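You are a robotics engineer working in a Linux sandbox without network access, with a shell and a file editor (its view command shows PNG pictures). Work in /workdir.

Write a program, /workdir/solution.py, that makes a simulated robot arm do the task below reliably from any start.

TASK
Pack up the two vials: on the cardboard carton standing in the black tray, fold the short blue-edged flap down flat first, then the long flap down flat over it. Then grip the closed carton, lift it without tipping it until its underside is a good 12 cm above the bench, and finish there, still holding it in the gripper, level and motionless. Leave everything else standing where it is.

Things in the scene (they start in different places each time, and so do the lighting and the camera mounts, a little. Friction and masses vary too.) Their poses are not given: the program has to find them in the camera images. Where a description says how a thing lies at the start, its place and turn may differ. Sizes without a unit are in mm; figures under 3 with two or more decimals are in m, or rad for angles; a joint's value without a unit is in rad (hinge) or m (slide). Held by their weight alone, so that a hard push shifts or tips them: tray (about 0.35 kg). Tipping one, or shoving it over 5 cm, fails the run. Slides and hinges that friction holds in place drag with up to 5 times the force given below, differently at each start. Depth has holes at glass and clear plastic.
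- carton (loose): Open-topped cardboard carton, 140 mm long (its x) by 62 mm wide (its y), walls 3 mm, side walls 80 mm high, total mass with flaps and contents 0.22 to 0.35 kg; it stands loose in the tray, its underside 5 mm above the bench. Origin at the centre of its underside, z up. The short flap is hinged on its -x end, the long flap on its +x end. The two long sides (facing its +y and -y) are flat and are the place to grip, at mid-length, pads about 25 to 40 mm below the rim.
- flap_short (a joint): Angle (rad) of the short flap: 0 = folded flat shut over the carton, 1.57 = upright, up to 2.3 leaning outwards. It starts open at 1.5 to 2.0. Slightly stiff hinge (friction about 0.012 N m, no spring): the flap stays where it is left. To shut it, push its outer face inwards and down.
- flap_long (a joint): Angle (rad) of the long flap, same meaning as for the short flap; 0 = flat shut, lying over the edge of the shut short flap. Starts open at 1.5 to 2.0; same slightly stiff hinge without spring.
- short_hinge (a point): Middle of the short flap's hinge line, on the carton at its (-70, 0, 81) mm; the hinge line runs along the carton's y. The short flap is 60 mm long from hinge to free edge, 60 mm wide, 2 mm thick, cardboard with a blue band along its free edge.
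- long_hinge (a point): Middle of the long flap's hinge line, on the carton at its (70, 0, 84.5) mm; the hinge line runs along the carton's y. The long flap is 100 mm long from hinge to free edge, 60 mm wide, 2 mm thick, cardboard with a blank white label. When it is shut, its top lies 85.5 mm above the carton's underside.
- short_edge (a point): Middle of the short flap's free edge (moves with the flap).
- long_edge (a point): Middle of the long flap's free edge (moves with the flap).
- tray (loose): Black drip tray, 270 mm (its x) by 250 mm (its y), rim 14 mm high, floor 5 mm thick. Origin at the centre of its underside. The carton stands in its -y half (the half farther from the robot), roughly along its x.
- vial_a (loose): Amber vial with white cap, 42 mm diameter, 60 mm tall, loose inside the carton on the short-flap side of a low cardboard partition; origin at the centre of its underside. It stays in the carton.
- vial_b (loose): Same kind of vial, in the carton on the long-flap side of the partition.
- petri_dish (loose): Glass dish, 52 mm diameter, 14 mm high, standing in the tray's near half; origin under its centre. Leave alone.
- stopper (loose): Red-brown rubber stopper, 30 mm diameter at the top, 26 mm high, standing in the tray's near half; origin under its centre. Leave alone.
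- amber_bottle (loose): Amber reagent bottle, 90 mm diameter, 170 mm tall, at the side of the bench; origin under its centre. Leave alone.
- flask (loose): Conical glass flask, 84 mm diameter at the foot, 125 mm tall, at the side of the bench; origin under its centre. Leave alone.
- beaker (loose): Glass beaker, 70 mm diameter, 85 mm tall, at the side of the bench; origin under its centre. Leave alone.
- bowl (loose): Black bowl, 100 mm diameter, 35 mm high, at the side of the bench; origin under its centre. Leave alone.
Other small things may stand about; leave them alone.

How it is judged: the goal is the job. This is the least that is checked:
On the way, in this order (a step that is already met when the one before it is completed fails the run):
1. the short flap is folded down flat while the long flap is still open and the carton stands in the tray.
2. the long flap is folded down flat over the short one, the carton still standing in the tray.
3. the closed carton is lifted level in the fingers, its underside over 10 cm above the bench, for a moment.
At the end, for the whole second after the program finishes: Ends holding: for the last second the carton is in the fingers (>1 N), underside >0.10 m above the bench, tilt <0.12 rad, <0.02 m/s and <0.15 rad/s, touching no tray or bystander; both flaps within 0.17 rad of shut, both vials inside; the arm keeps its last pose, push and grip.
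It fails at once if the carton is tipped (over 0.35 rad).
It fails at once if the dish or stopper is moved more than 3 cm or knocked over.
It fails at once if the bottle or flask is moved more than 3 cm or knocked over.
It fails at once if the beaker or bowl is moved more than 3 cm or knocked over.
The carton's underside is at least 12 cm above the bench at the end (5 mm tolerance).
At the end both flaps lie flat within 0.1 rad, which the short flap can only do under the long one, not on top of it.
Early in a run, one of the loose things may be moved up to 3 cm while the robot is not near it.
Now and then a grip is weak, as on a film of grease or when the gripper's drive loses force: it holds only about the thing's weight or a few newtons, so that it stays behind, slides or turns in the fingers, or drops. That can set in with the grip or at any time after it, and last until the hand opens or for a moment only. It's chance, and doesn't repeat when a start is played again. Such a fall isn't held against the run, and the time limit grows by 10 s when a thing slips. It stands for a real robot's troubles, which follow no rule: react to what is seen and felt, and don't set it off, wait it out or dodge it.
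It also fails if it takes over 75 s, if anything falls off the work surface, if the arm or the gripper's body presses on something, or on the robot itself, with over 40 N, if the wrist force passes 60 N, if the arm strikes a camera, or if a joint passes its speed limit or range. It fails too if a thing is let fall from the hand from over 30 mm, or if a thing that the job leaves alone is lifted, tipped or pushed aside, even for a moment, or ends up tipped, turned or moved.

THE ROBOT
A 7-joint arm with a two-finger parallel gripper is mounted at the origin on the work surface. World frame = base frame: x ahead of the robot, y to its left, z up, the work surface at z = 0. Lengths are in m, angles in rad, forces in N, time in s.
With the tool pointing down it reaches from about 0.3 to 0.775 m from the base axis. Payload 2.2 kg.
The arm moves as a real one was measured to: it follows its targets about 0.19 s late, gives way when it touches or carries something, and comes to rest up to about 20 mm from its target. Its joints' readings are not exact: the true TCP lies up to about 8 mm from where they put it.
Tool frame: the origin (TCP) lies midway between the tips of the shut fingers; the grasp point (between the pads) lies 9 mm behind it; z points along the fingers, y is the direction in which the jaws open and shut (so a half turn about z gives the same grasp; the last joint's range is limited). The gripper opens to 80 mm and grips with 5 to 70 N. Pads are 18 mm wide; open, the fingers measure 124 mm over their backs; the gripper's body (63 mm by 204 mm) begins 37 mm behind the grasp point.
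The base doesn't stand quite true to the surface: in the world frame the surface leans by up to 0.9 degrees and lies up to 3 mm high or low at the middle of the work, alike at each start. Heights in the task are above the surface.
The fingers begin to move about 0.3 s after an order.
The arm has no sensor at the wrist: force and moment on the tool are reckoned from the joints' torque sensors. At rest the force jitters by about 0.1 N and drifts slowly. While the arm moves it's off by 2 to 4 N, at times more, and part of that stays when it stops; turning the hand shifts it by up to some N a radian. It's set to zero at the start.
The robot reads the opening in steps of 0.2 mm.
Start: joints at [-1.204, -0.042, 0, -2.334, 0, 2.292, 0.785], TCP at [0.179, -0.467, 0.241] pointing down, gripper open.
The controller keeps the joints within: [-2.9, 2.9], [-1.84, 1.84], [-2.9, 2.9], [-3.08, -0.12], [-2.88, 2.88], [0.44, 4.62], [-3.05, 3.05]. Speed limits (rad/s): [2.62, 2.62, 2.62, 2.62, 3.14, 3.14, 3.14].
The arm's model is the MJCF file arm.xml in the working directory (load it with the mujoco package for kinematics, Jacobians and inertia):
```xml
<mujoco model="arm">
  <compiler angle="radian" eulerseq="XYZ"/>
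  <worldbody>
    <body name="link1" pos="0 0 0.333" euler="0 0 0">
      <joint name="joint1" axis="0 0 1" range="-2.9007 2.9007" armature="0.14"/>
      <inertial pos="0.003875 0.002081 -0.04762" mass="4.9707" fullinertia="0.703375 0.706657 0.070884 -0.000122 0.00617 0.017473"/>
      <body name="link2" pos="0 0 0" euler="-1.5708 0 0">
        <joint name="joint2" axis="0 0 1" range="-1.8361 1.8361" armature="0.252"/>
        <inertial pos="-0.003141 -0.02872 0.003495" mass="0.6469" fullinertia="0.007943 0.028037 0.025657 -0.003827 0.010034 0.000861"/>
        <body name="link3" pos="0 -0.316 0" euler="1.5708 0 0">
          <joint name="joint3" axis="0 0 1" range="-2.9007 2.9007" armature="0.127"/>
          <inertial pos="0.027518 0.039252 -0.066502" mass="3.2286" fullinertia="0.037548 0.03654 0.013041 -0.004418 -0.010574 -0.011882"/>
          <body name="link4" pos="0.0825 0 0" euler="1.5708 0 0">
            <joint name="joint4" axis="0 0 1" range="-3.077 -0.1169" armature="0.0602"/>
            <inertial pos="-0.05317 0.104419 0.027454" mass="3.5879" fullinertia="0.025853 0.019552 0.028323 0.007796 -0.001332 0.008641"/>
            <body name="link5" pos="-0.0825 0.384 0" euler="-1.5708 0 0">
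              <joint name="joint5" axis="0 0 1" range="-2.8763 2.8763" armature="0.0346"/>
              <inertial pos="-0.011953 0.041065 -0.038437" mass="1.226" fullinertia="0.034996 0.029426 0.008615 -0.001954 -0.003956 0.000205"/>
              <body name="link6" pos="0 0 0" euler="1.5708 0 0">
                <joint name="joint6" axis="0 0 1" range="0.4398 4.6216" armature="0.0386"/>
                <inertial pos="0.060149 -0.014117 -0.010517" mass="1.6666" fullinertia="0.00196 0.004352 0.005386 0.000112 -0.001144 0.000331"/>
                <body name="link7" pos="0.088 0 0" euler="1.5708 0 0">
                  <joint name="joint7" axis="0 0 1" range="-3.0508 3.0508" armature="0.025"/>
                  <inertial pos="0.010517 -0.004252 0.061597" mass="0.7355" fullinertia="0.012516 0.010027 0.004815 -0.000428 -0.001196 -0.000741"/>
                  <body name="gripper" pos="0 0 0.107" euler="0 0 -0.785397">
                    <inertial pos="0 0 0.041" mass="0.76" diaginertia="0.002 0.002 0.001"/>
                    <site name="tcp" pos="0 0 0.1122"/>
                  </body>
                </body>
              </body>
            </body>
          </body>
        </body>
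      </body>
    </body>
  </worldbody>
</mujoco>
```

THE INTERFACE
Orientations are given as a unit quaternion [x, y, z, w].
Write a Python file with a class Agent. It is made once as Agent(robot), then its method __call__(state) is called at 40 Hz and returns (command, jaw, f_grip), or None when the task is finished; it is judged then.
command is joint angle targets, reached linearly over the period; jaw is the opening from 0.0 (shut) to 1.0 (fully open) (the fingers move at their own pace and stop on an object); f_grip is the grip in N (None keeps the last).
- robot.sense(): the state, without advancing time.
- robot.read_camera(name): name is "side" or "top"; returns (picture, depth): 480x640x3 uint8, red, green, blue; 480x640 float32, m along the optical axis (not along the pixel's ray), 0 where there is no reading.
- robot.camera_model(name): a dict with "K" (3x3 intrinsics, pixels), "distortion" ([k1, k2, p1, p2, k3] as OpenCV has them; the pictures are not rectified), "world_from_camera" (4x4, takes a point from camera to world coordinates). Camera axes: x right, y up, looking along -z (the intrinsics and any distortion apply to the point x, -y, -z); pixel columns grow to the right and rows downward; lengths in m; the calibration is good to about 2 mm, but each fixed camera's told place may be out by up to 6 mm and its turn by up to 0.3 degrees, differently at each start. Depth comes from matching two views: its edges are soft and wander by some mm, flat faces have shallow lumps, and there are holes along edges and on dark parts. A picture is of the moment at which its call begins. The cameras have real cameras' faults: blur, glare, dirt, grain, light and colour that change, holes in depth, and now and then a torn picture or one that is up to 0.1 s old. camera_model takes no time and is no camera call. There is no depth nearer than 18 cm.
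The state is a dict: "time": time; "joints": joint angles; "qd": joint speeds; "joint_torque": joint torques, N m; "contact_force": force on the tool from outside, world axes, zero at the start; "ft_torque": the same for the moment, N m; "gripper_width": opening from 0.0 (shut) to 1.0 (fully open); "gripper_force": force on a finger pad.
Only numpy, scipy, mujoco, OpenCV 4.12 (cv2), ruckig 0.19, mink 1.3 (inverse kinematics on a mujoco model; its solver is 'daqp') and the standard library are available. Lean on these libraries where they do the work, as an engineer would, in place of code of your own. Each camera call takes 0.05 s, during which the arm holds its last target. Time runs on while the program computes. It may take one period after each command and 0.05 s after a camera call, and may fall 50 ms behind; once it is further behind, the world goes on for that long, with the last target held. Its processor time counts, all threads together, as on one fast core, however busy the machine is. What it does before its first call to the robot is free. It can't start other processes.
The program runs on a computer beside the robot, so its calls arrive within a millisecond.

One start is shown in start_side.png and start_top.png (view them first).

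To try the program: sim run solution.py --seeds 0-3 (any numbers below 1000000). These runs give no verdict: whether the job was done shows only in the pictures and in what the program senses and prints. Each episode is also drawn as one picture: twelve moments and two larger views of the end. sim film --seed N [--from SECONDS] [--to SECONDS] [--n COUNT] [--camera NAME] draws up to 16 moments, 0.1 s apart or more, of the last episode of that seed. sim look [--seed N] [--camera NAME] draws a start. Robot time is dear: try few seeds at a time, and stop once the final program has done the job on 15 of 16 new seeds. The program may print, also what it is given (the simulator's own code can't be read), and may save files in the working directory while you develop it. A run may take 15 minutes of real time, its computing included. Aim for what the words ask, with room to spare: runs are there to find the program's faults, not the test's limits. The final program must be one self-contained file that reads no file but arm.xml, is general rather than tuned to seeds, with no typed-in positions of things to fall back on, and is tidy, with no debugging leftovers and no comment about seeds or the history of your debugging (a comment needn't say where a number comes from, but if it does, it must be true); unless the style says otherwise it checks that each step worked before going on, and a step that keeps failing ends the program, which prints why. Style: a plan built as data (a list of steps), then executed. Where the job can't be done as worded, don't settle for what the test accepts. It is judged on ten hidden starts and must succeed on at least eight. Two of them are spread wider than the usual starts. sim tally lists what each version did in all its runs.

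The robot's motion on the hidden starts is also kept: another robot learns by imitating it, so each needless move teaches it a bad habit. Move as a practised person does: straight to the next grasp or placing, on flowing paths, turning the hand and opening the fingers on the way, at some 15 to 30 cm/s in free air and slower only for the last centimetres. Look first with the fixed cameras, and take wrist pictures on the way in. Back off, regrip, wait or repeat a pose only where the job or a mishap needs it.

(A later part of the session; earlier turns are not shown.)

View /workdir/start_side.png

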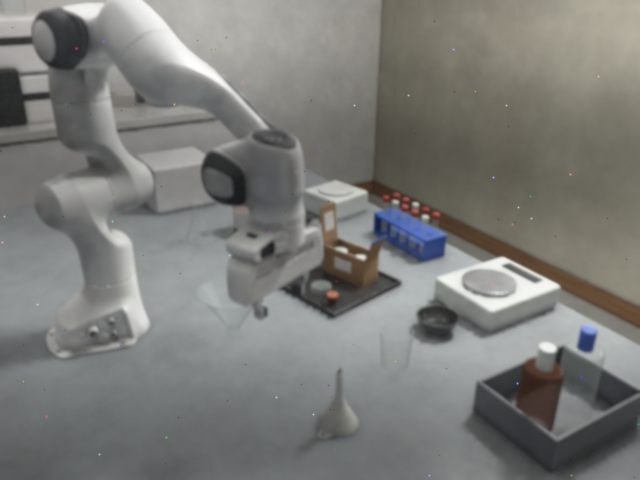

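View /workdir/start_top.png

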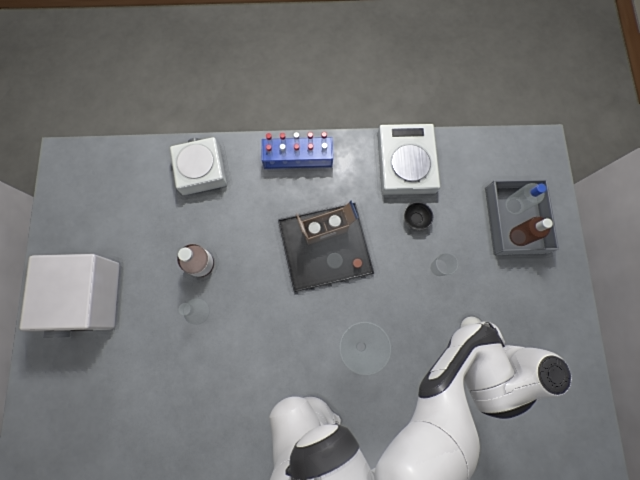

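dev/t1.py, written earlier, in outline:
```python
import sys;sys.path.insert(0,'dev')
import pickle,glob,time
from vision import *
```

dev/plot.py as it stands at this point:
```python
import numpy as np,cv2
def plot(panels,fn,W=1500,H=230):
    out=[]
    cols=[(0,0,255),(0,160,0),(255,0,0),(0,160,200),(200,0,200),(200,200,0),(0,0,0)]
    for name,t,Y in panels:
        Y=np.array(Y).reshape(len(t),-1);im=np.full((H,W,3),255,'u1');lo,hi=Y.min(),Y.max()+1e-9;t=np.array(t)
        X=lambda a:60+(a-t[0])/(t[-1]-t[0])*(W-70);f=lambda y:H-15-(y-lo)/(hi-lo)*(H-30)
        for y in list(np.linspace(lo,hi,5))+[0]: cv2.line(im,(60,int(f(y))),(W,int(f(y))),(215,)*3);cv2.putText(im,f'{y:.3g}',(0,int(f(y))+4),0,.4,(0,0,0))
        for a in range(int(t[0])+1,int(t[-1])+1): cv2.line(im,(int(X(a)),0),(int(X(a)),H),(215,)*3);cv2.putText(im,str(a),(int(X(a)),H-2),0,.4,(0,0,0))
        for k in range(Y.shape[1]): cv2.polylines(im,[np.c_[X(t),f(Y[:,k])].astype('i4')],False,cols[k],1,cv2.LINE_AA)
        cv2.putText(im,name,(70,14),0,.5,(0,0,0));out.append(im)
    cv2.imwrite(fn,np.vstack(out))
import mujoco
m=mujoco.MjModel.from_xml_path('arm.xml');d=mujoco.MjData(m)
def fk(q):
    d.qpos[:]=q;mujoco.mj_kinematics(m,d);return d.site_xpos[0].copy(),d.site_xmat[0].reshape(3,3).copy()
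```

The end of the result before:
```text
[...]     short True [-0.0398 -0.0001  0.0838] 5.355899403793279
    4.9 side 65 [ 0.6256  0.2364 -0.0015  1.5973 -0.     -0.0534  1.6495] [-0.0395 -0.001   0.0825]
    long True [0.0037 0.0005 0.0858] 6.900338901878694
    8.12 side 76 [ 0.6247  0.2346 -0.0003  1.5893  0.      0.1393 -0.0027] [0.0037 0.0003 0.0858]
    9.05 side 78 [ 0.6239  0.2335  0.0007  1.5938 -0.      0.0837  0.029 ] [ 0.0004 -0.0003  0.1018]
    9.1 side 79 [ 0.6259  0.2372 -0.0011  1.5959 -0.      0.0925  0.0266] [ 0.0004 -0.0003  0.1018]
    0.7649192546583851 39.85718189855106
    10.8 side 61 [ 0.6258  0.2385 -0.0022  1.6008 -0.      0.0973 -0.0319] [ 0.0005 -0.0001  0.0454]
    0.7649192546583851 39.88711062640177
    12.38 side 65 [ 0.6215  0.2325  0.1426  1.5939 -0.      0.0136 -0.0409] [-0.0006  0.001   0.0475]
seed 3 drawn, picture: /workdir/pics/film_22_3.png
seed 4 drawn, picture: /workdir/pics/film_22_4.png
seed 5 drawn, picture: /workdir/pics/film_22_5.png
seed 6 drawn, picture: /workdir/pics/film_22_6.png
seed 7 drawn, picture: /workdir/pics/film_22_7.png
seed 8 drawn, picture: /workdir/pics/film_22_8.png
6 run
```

```bash
cd /workdir; cat > dev/t5.py <<'E'
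import sys;sys.path.insert(0,'dev')
from t1 import *;from plot import *
rows=[]
for f in sorted(glob.glob('data/open/r*.pkl'))[:1]+sorted(glob.glob('data/r*.pkl'))[:5]:
    L,P=pickle.load(open(f,'rb'));r=[]
    for i in(3,4,5,6,8,9):
        p=P[i];v=View(p['m'],*p['f']);c=p['c'];u,vv=v.project(c[:3]+[0,0,.1])[0].astype(int);w=60
        im=v.picture[vv-w:vv+w,u-w:u+w,::-1];r.append(cv2.resize(np.clip(im*(110/np.median(im)),0,255).astype('u1'),(280,280),interpolation=cv2.INTER_CUBIC))
        if i==6:
            dd=v.depth[vv-w:vv+w,u-w:u+w];md=v.project(c[:3]+[0,0,.1])[1];dc=cv2.applyColorMap(np.clip((dd-md)*900+150,0,255).astype('u1'),cv2.COLORMAP_TURBO);dc[dd==0]=0;r.append(cv2.resize(dc,(280,280),interpolation=0))
    rows.append(np.hstack(r))
cv2.imwrite('dev/b.png',np.vstack(rows))
E
cat > dev/t6.py <<'E'
import sys;sys.path.insert(0,'dev')
from plot import *;import pickle
L,P=pickle.load(open(f'data/r{sys.argv[1]}.pkl','rb'));L=L[:-1]
t=np.array([l[0]['time'] for l in L]);p=np.array([fk(l[0]['joints'])[0] for l in L]);r=np.array([fk(l[2])[0] for l in L])
plot([('p',t,p-p[-1]),('e',t,(p-r)*1e3),('v',t,np.linalg.norm(np.gradient(p,t,axis=0),axis=1)),('tilt',t,[fk(l[0]['joints'])[1][:2,2] for l in L]),('F',t,[l[0]['contact_force'] for l in L]),('w',t,[(l[0]['gripper_width'],l[3],l[0]['gripper_force']/40) for l in L])],'dev/a.png')
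E
python dev/t5.py; python dev/t6.py 3031134
```

View /workdir/dev/b.png

View /workdir/dev/a.png

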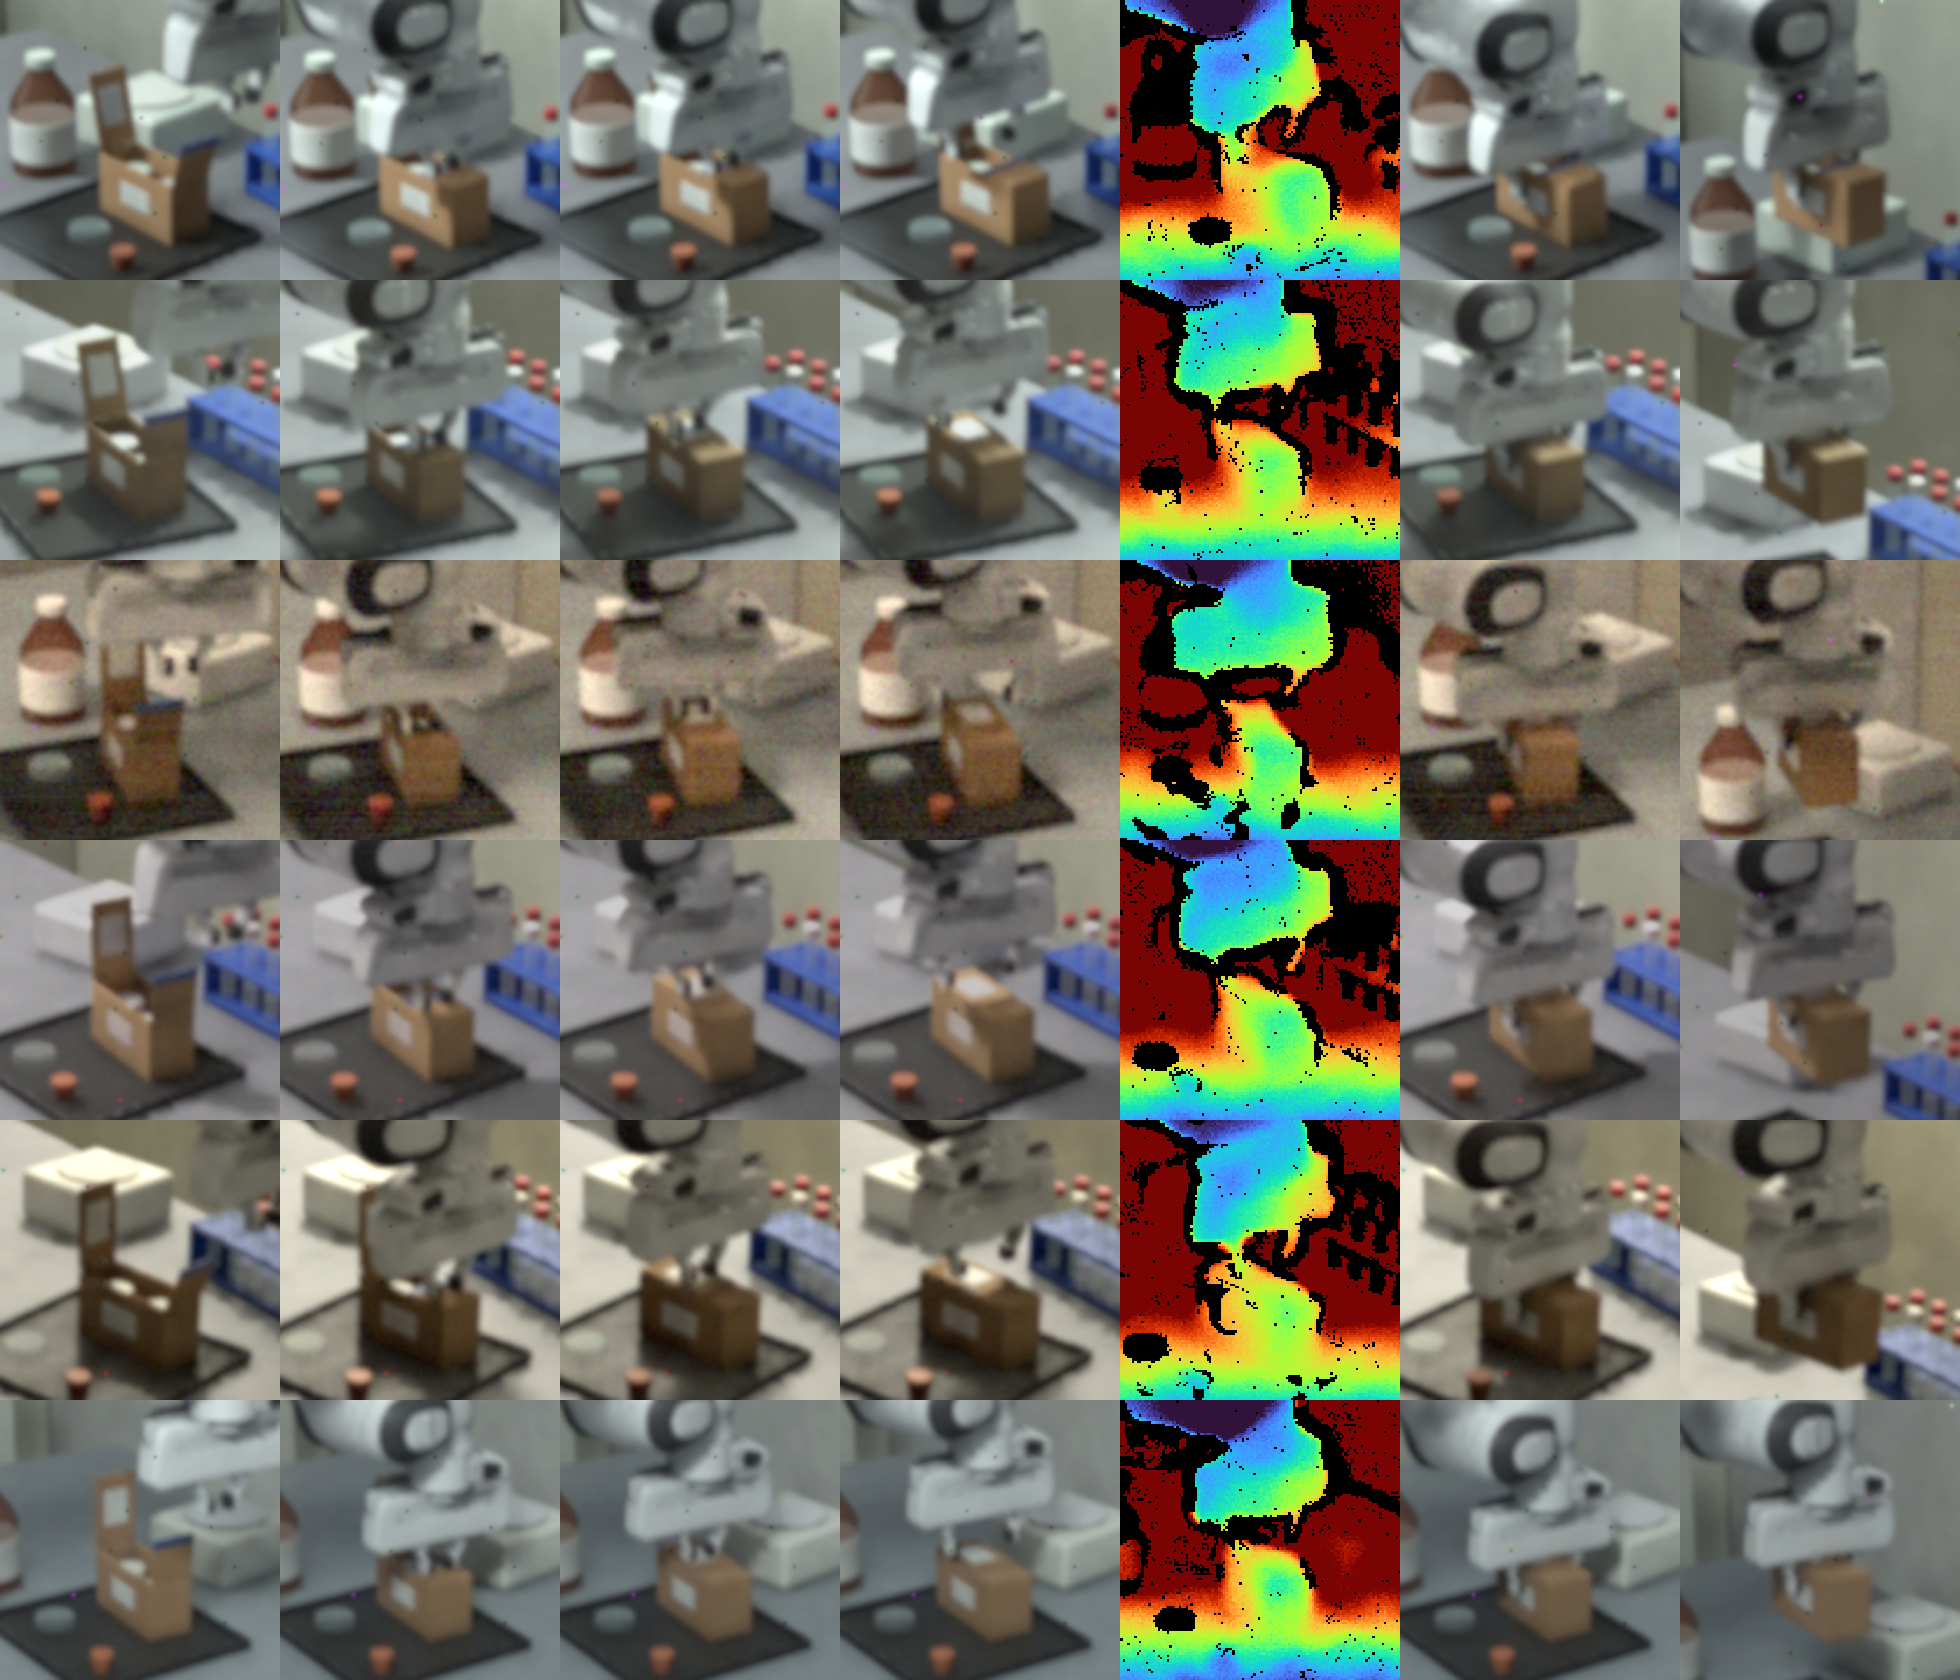

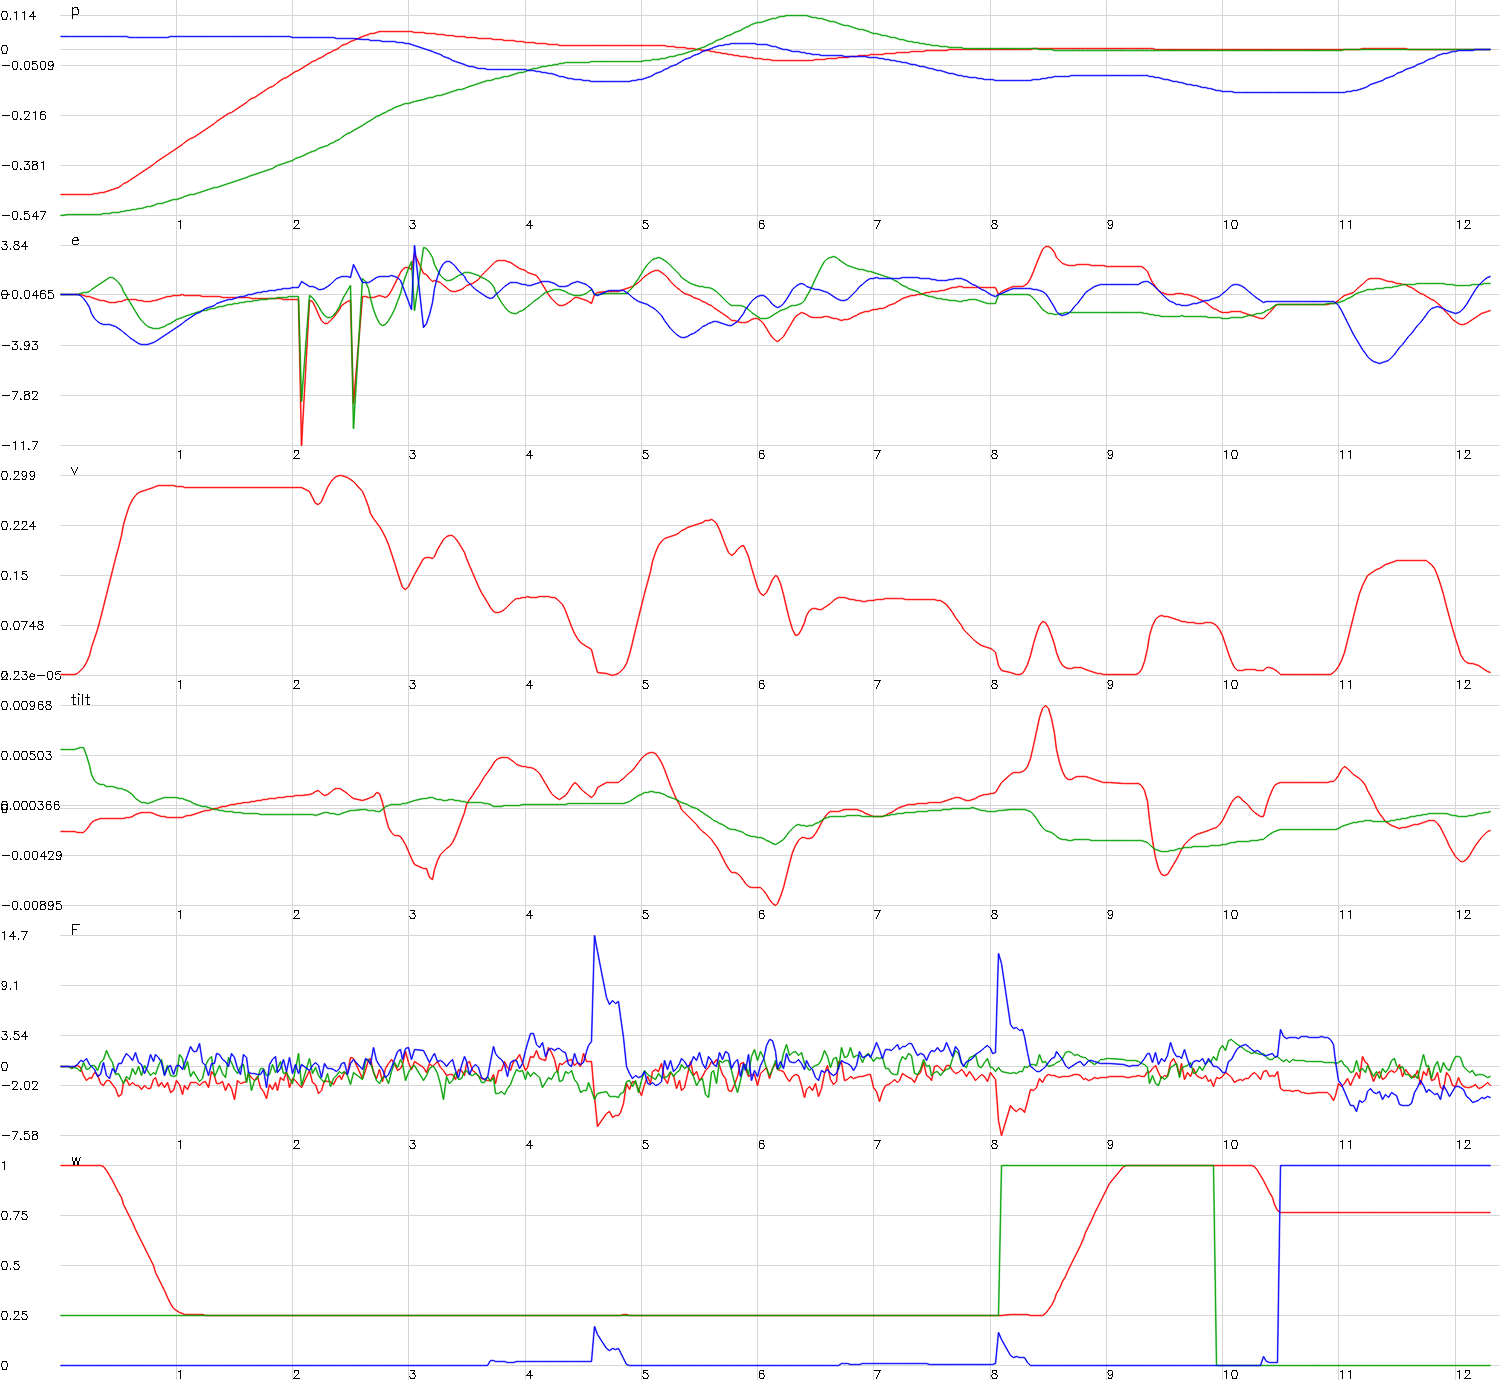

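```bash
cd /workdir; cat > dev/t7.py <<'E'
import sys;sys.path.insert(0,'dev')
from t1 import *;from plot import *
np.set_printoptions(precision=1,suppress=True)
rows=[]
for f in sorted(glob.glob('data/open/r*.pkl'))+sorted(glob.glob('data/r*.pkl')):
    L,P=pickle.load(open(f,'rb'))
    k=[i for i,l in enumerate(L) if l[3]==0 and l[0]['gripper_force']>.2][0]
    print(f,[(round(l[0]['gripper_width']*40-31,1),round(l[0]['gripper_force'],1)) for l in L[k-1:k+4]],np.array(L[k+1][0]['contact_force'])-L[k-2][0]['contact_force'])
    im=np.full((260,620,3),255,'u1')
    for i in(4,5,6,7):
        p=P[i];v=View(p['m'],*p['f']);o,R=fk(p['st']['joints']);c=p['c'];Rc=rot_z(c[3])
        X=(v.cloud(np.ones((480,640),bool))[0]-o)@Rc;X=X[(abs(X[:,0])<.07)&(abs(X[:,1])<.14)&(X[:,2]>.02)&(X[:,2]<.15)]*1e3
        for x in X:
            if 55<x[2]<95: cv2.circle(im,(int(155+x[1]*1.2),int(130+x[0]*1.2)),0,(0,0,0))
            cv2.circle(im,(int(465+x[1]*1.2),int(230-x[2]*1.2)),0,(int(np.clip(128+x[0]*4,0,255)),0,int(np.clip(128-x[0]*4,0,255))))
    cv2.rectangle(im,(155-122,130-24),(155+122,130+24),(0,200,0));cv2.rectangle(im,(465-122,230-55),(465+122,230-134),(0,200,0));cv2.putText(im,f[-11:-4]+' %.2f'%(R[:,0]@Rc[:,0]),(5,15),0,.5,(0,0,0))
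    rows.append(im)
cv2.imwrite('dev/b.png',np.vstack([np.hstack(rows[i:i+3]) for i in(0,3,6)]))
E
python dev/t7.py
```

View /workdir/dev/b.png

```text
data/open/r2659941.pkl [(8.0, 0.0), (7.0, 0.4), (5.9, 0.4), (4.8, 0.4), (3.6, 0.4)] [1.8 0.1 0.4]
data/open/r2774240.pkl [(4.8, 0.0), (3.6, 1.0), (2.4, 0.5), (1.2, 0.6), (-0.0, 0.8)] [-0.9  0.9  0.9]
data/open/r2834983.pkl [(1.2, 0.0), (-0.0, 0.4), (-0.4, 39.9), (-0.4, 39.9), (-0.4, 39.9)] [-0.2  0.3  0.1]
data/r2627890.pkl [(2.4, 0.0), (1.2, 0.3), (-0.0, 2.0), (-0.3, 39.8), (-0.4, 39.8)] [-0.3 -0.6 -1.1]
data/r2670505.pkl [(3.6, 0.0), (2.4, 0.6), (1.2, 0.5), (-0.0, 4.6), (-0.3, 39.7)] [ 2.  -0.  -0.7]
data/r2759466.pkl [(3.6, 0.0), (2.4, 0.3), (1.2, 0.5), (-0.0, 0.8), (-0.4, 39.9)] [ 0.7 -0.4 -0.7]
data/r2904538.pkl [(1.2, 0.0), (-0.0, 4.7), (-0.3, 39.8), (-0.3, 39.8), (-0.3, 39.8)] [-0.4  0.3  0.4]
data/r2979466.pkl [(1.2, 0.0), (-0.0, 0.8), (-0.4, 39.9), (-0.4, 39.9), (-0.4, 39.9)] [-0.2  0.3  0.6]
data/r3031134.pkl [(7.0, 0.0), (5.9, 1.8), (4.8, 0.6), (3.6, 0.5), (2.4, 0.5)] [ 0.6 -0.4 -0.6]
```

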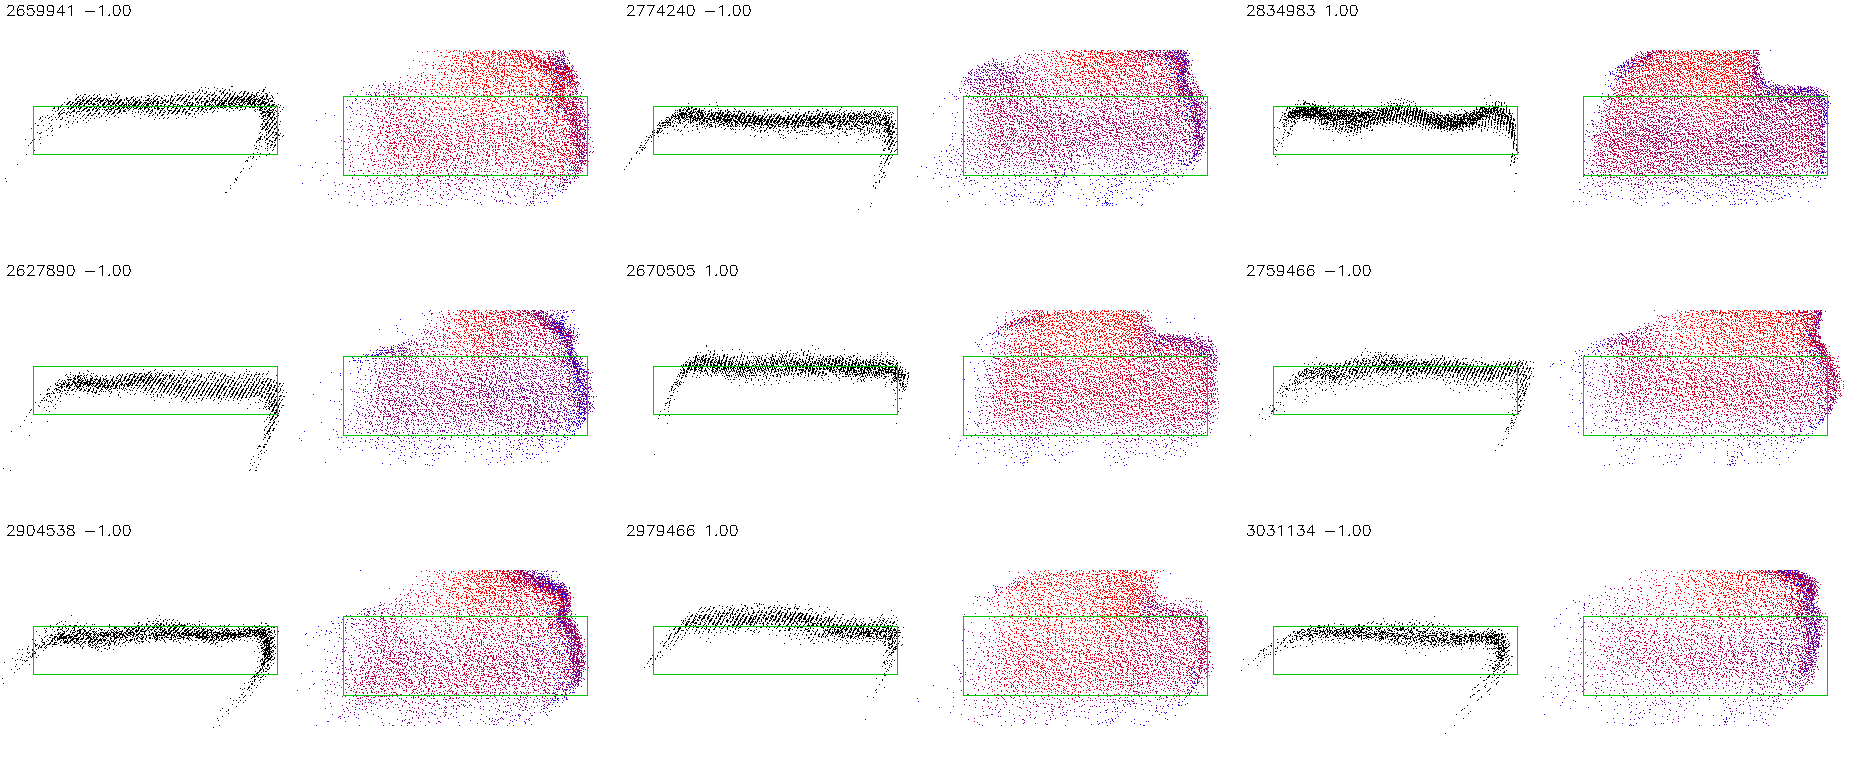

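```bash
cd /workdir; cat > dev/hand.py <<'E'
HAND_HALF_THICKNESS, HAND_HALF_LENGTH = 0.020, 0.100
HAND_BAND = np.linspace(0.062, 0.088, 7)


def locate_hand(view, position, axes):
    """Level shift from where the joints put the hand to where this camera sees it, or None.

    The depth of the body's broad face fixes one direction, the two ends of its outline the other.
    """
    toward = axes[:, 0] * np.sign((view.origin - position) @ axes[:, 0])
    spine = position - HAND_BAND[:, None] * axes[:, 2]
    face = (spine[:, None] + np.linspace(-0.06, 0.06, 15)[:, None] * axes[:, 1]).reshape(-1, 3)
    pixels, depth = view.project(face + HAND_HALF_THICKNESS * toward)
    measured = view.sample(view.depth, pixels)
    valid = np.abs(measured - depth) < 0.04
    if valid.mean() < 0.5:
        return None
    surface = view.origin + view.rays(pixels[valid]) * measured[valid, None]
    shift = toward * (np.median((surface - position) @ toward) - HAND_HALF_THICKNESS)

    ends, sweep = [], np.arange(-0.025, 0.025, 0.0005)
    for end in (axes[:, 1], -axes[:, 1]):
        corner = -np.sign((view.origin - position) @ end) * CORNER * toward
        line = (spine + shift + corner)[:, None] + (HAND_HALF_LENGTH + sweep)[:, None] * end
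        pixels, depth = view.project(line)
        measured = view.sample(view.depth, pixels)
        solid = (measured > 0) & (measured < depth + GAP)
        ends.append(sweep[0] + 0.0005 * np.median(solid.sum(1)))
    return shift + axes[:, 1] * (ends[0] - ends[1]) / 2, ends
E
cat > dev/t8.py <<'E'
import sys;sys.path.insert(0,'dev')
from t1 import *;from plot import *
exec(open('dev/hand.py').read());CORNER=.012;GAP=.04
np.set_printoptions(precision=1,suppress=True,linewidth=170)
truth={2659941:-7.5,2774240:4.2,2834983:0,2627890:-1.8,2670505:-3,2759466:-3,2904538:0,2979466:0,3031134:-6.5}
for f in sorted(glob.glob('data/open/r*.pkl'))+sorted(glob.glob('data/r*.pkl')):
    L,P=pickle.load(open(f,'rb'));out=[];E=[];raw=[];H=[]
    for i in(4,5,6,7,8):
        p=P[i];v=View(p['m'],*p['f']);o,R=fk(p['st']['joints']);c=p['c'].copy();Rc=rot_z(c[3])
        if 'open' in f or i==4: c[6]=1.7
        s,n=fit_carton(v,slide_carton(v,c,BENCH_SHIFTS),(.01,.01,.01,.05,1e-4,1e-3,1e-3))
        h,e=locate_hand(v,o,R);out.append((s[:3]-o-h)@Rc[:,1]);E.append(e);raw.append((s[:3]-o)@Rc[:,1]);H.append(h@Rc)
    view=(o-v.origin)@Rc
    print(f[-11:-4],truth[int(f[-11:-4])],'est',np.array(out)*1e3,'raw',np.array(raw)*1e3,'ends',np.mean(E,0)*1e3,'h',np.mean(H,0)[:2]*1e3,np.std(H,0)[:2]*1e3,round(np.degrees(np.arctan2(view[1],view[0]))),round(R[:,0]@Rc[:,0]))
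E
python dev/t8.py
```

```text
2659941 -7.5 est [ -2.9   3.3 -16.   -8.2   9.5] raw [-0.9  2.3 -1.8  0.8  5. ] ends [ -3.7 -11.6] h [-0.5  3.9] [1.1 6.8] -39 -1
2774240 4.2 est [ 6.9  6.9  6.4 12.5  0.3] raw [ 5.6  3.9  3.9  4.  -2.5] ends [-4.4  2.8] h [12.8 -3.6] [1.2 2.5] -30 -1
2834983 0 est [4.4 0.1 3.1 3.9 5.1] raw [6.2 5.8 5.3 5.2 3.9] ends [-5.4 -1.5] h [9.4 2. ] [1.7 2.2] -11 1
2627890 -1.8 est [-0.9 -7.2 -7.6 -6.1 -1.2] raw [3.4 1.3 2.6 2.2 2.8] ends [  2.8 -11.3] h [15.4  7. ] [1.8 2.5] -32 -1
2670505 -3 est [-3.3 -6.3 -4.9 -6.4 -4.8] raw [7.7 5.  5.6 6.1 5. ] ends [-17.8   4.2] h [-1. 11.] [1.2 0.9] -15 1
2759466 -3 est [-2.3 -5.6 -3.3 -5.7  2.2] raw [6.7 3.1 6.4 6.  8.9] ends [  4.8 -13.6] h [1.6 9.2] [1.8 1.6] -30 -1
2904538 0 est [ 3.3  2.1  2.4  4.4 -1. ] raw [-0.2  0.1 -1.1  1.2 -1.7] ends [-6.1 -0.9] h [ 6.6 -2.6] [2.2 1.1] -45 -1
2979466 0 est [-3.7 -4.5  3.8 -5.2 -2.6] raw [2.8 1.3 3.8 1.1 0.2] ends [-11.4  -2.9] h [-3.3  4.2] [1.7 2.5] -30 1
3031134 -6.5 est [ 5.5  9.8 11.6 -0.2  5.8] raw [-1.8 -1.5  0.6  0.8  1.6] ends [-9.9  3.2] h [ 7.4 -6.5] [2.1 4.6] -51 -1
```

```bash
cd /workdir; cat > dev/t9.py <<'E'
import sys;sys.path.insert(0,'dev')
from t1 import *;from plot import *
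cols=[]
for f in sorted(glob.glob('data/r*.pkl')):
    L,P=pickle.load(open(f,'rb'));r=[]
    for i in(3,4,5,6,9):
        p=P[i];v=View(p['m'],*p['f']);o,R=fk(p['st']['joints']);w=p['st']['gripper_width']*.04
        u,vv=v.project(o+[0,0,.03])[0];W=42;k=330/(2*W)
        im=cv2.warpAffine(v.picture[...,::-1],np.array([[k,0,-(u-W)*k],[0,k,-(vv-W)*k]]),(330,330),flags=cv2.INTER_CUBIC);im=np.clip(im*(125/np.median(im)),0,255).astype('u1')
        pts=[(x,s*w,z) for s in(1,-1) for x in(-.009,.009) for z in(0,-.018)]+[(x,y,z) for x in(-.02,.02) for y in(-.1,.1) for z in(-.046,-.11)]
        for q in v.project(o+np.array(pts)@R.T)[0]: cv2.circle(im,tuple(np.round((q-[u-W,vv-W])*k).astype(int)),1,(0,0,255),-1)
        r.append(im)
    cols.append(np.vstack(r))
cv2.imwrite('dev/b.png',np.hstack(cols))
E
python dev/t9.py
```

View /workdir/dev/b.png

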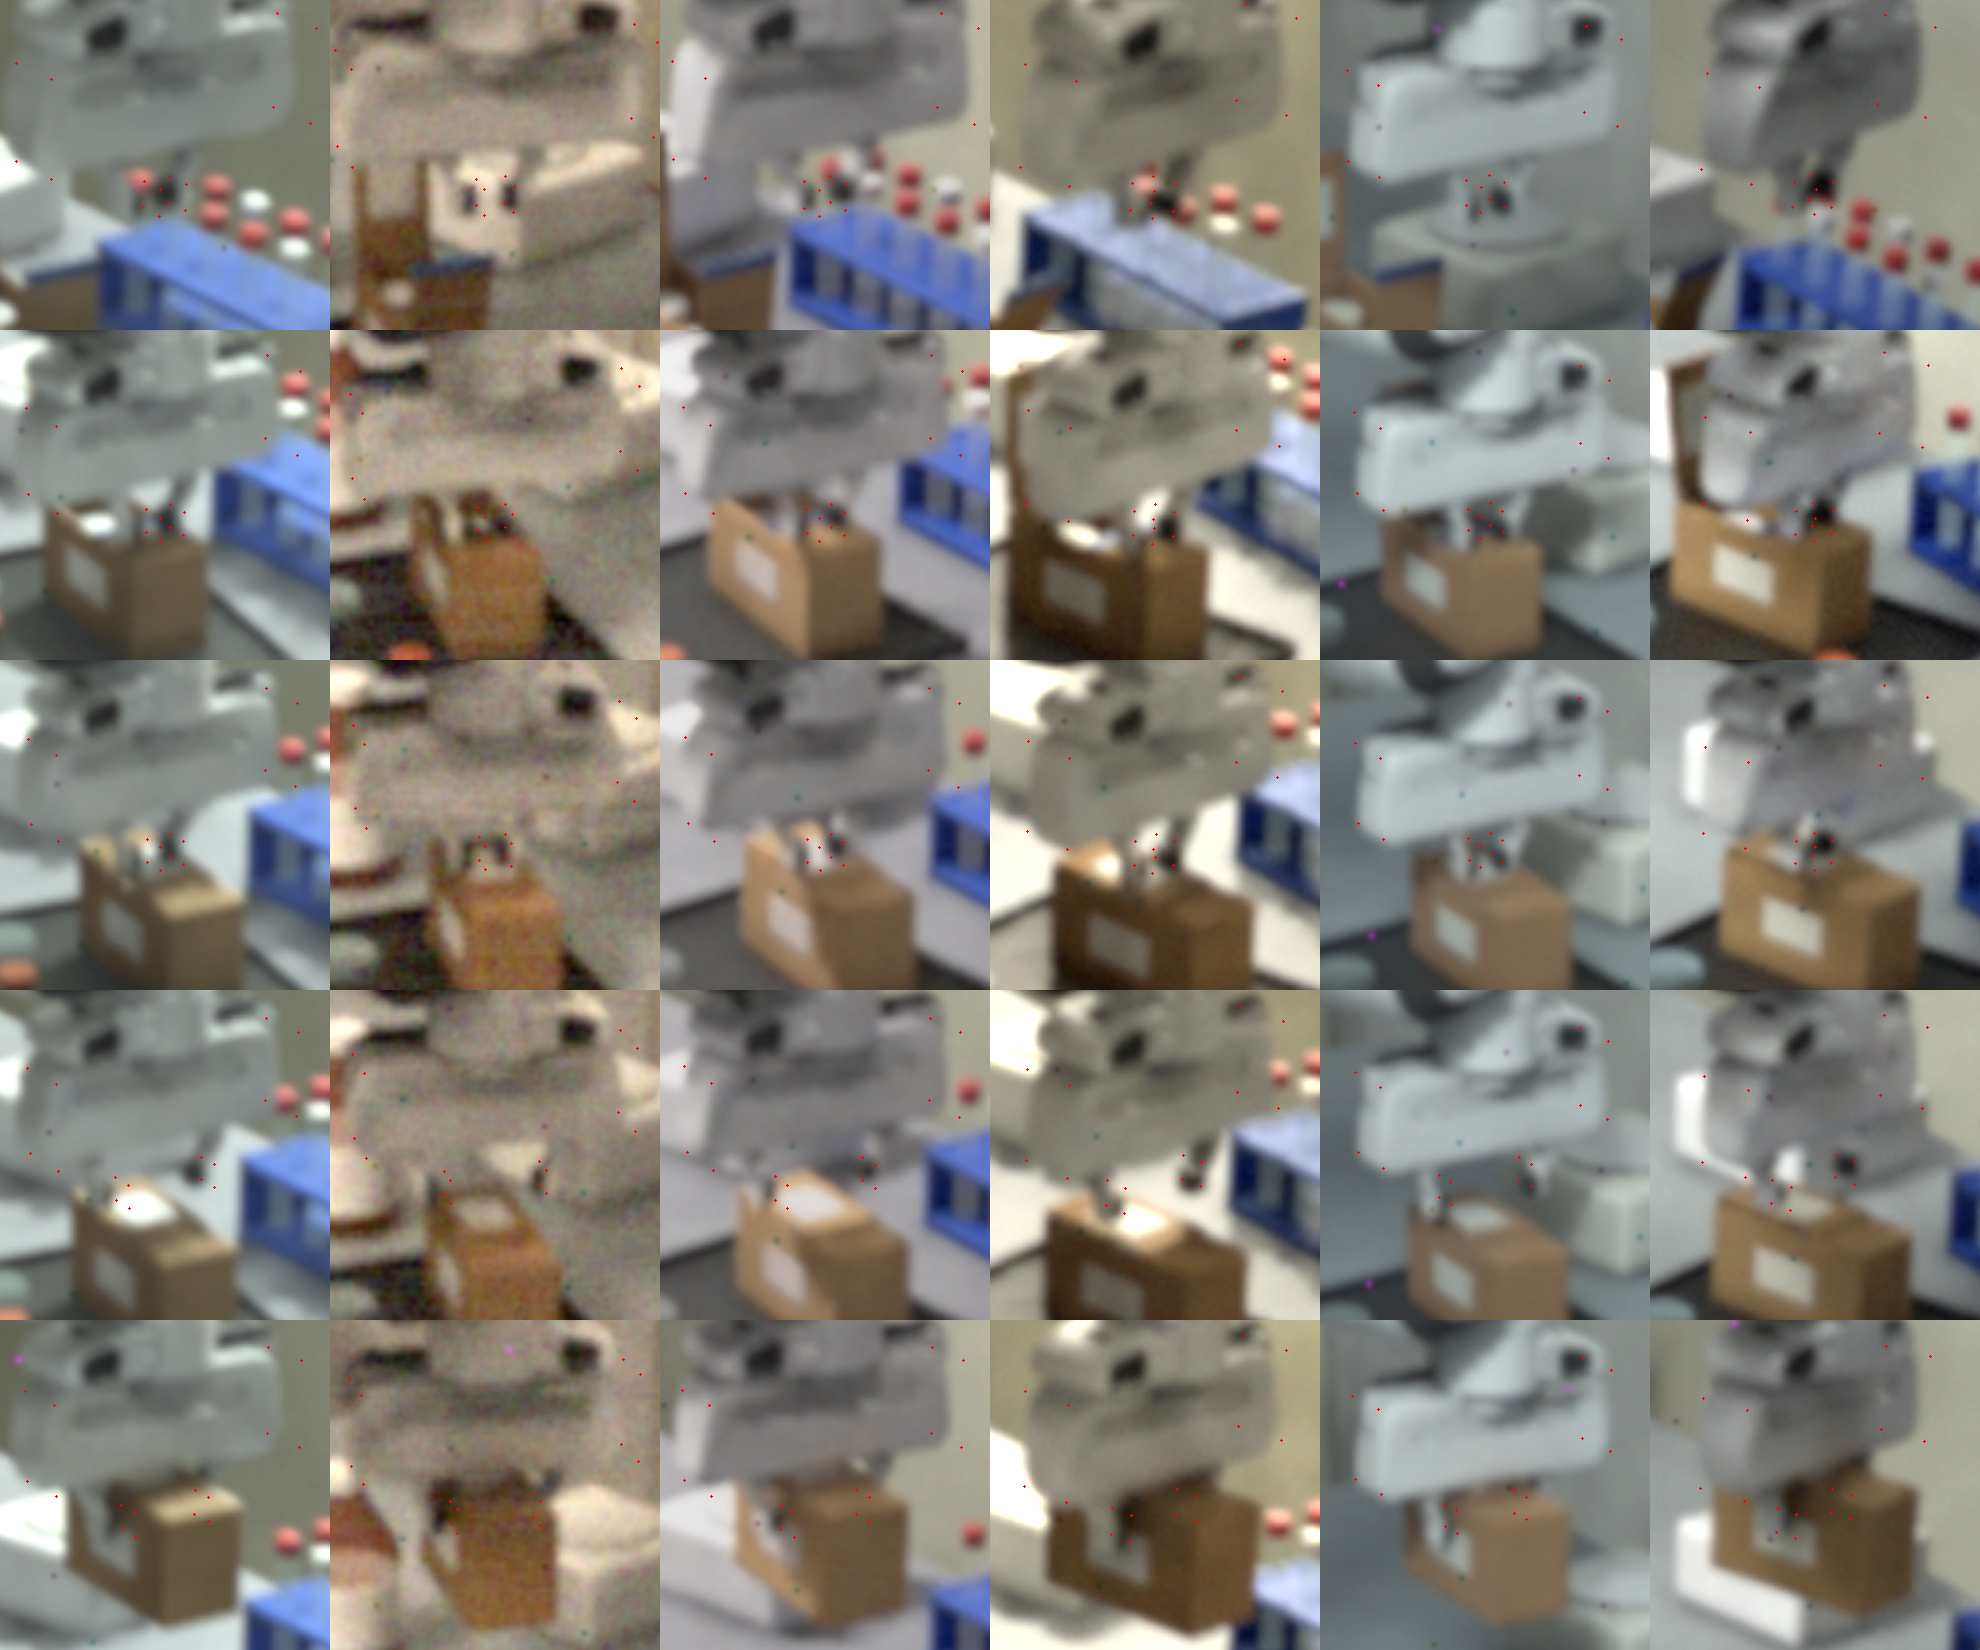

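```bash
cd /workdir; cat > dev/hand.py <<'E'
def find_dark_spot(view, point, reach=0.014):
    """The ray through the dark spot of a finger pad's size near a point, or None."""
    centre, depth = view.project(point)
    radius = reach * view.K[0, 0] / depth
    patch = cv2.getRectSubPix(view.picture, (41, 41), tuple(centre), patchType=cv2.CV_32F).max(2)
    patch = cv2.resize(patch, (123, 123), interpolation=cv2.INTER_CUBIC)
    core = cv2.GaussianBlur(patch, (0, 0), 3.5)
    contrast = 1 - core / (cv2.morphologyEx(core, cv2.MORPH_CLOSE, cv2.getStructuringElement(cv2.MORPH_ELLIPSE, (31, 31))) + 1)
    offsets = (np.mgrid[:123, :123][::-1].reshape(2, -1).T - 61) / 3
    contrast = contrast.ravel()
    distance = np.linalg.norm(offsets, axis=1)
    best = np.argmax(contrast * np.exp(-0.5 * (distance / radius) ** 2))
    weight = np.maximum(contrast - 0.6 * contrast[best], 0) * (np.linalg.norm(offsets - offsets[best], axis=1) < 4) + 1e-12
    return view.rays(centre + weight @ offsets / weight.sum())[0], contrast[best], weight @ offsets / weight.sum()
E
cat > dev/t8.py <<'E'
import sys;sys.path.insert(0,'dev')
from t1 import *;from plot import *
exec(open('dev/hand.py').read())
np.set_printoptions(precision=1,suppress=True,linewidth=190)
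truth={2659941:-7.5,2774240:4.2,2834983:0,2627890:-1.8,2670505:-3,2759466:-3,2904538:0,2979466:0,3031134:-6.5}
for f in sorted(glob.glob('data/open/r*.pkl'))+sorted(glob.glob('data/r*.pkl')):
    L,P=pickle.load(open(f,'rb'));out=[];C=[];O=[]
    for i in(4,5,6,7):
        p=P[i];v=View(p['m'],*p['f']);o,R=fk(p['st']['joints']);c=p['c'].copy();Rc=rot_z(c[3])
        if 'open' in f: c[2]=P[4]['c'][2]
        if 'open' in f or i==4: c[6]=1.7
        s,n=fit_carton(v,slide_carton(v,c,BENCH_SHIFTS),(.01,.01,.01,.05,1e-4,1e-3,1e-3))
        far=R[:,1]*np.sign((o-v.origin)@R[:,1]);pad=o+far*(p['st']['gripper_width']*.04+.002)-R[:,2]*.009
        g=pad+s[:3]-c[:3];ray,con,off=find_dark_spot(v,g);hit=v.origin+ray*(g[2]-v.origin[2])/ray[2]
        out.append((s[:3]-(o+hit-pad))@Rc);C.append(con*100);O.append(off)
    view=(o-v.origin)@Rc
    print(f[-11:-4],truth[int(f[-11:-4])],'y',np.array(out)[:,1]*1e3,'x',np.array(out)[:,0]*1e3,'con',np.array(C),np.array(O)[2:].ravel(),round(np.degrees(np.arctan2(view[1],view[0]))),round(R[:,0]@Rc[:,0]))
E
python dev/t8.py
```

```text
2659941 -7.5 y [-2.6 -2.7 -5.3 -6.5] x [30.3 30.6 -9.5 -8.6] con [45.8 42.4 48.5 47.5] [-3.6 -0.3 -3.6 -0.1] -39 -1
2774240 4.2 y [6.1 7.  6.7 5. ] x [42.9 41.7 -1.9 -2.2] con [56.3 55.3 46.3 47.9] [ 1.8 -0.4  1.3 -0.3] -30 -1
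2834983 0 y [4.6 4.6 5.8 5.9] x [36.5 35.8 -3.5 -4. ] con [47.4 47.4 45.8 45.5] [ 1.7 -0.5  1.7 -0.5] -12 1
2627890 -1.8 y [ 1.2  2.2 -0.5  4.2] x [ 37.4 -10.5  -5.1  -6.8] con [45.2 53.  52.5 51.6] [-1.6 -0.6 -0.6 -1.1] -32 -1
2670505 -3 y [-0.5 -1.4 -0.3 -0.7] x [ 33.1 -22.5  -6.8  -8. ] con [47.7 39.3 35.1 38.6] [-0.7 -0.7 -1.  -0.9] -15 1
2759466 -3 y [-0.3 -0.3 -3.9 -2.3] x [40.7 -1.5  2.2  5.2] con [52.5 46.8 37.3 37.6] [-1.3  0.5 -0.2  0.7] -30 -1
2904538 0 y [1.3 3.2 0.1 7.2] x [45.5  0.9  5.3  2.9] con [64.4 60.9 58.3 60.3] [ 0.4  0.4  1.6 -0.5] -45 -1
2979466 0 y [-0.7  0.  -8.9 -8.1] x [33.2 -8.8 11.8 10.6] con [47.4 38.  31.1 32.2] [-0.4  1.8 -0.4  1.6] -30 1
3031134 -6.5 y [-2.4 -3.4 -3.  -3.4] x [38.  -5.   1.7  1.6] con [73.1 59.4 54.8 61.4] [-1.1  0.4 -1.2  0.4] -51 -1
```

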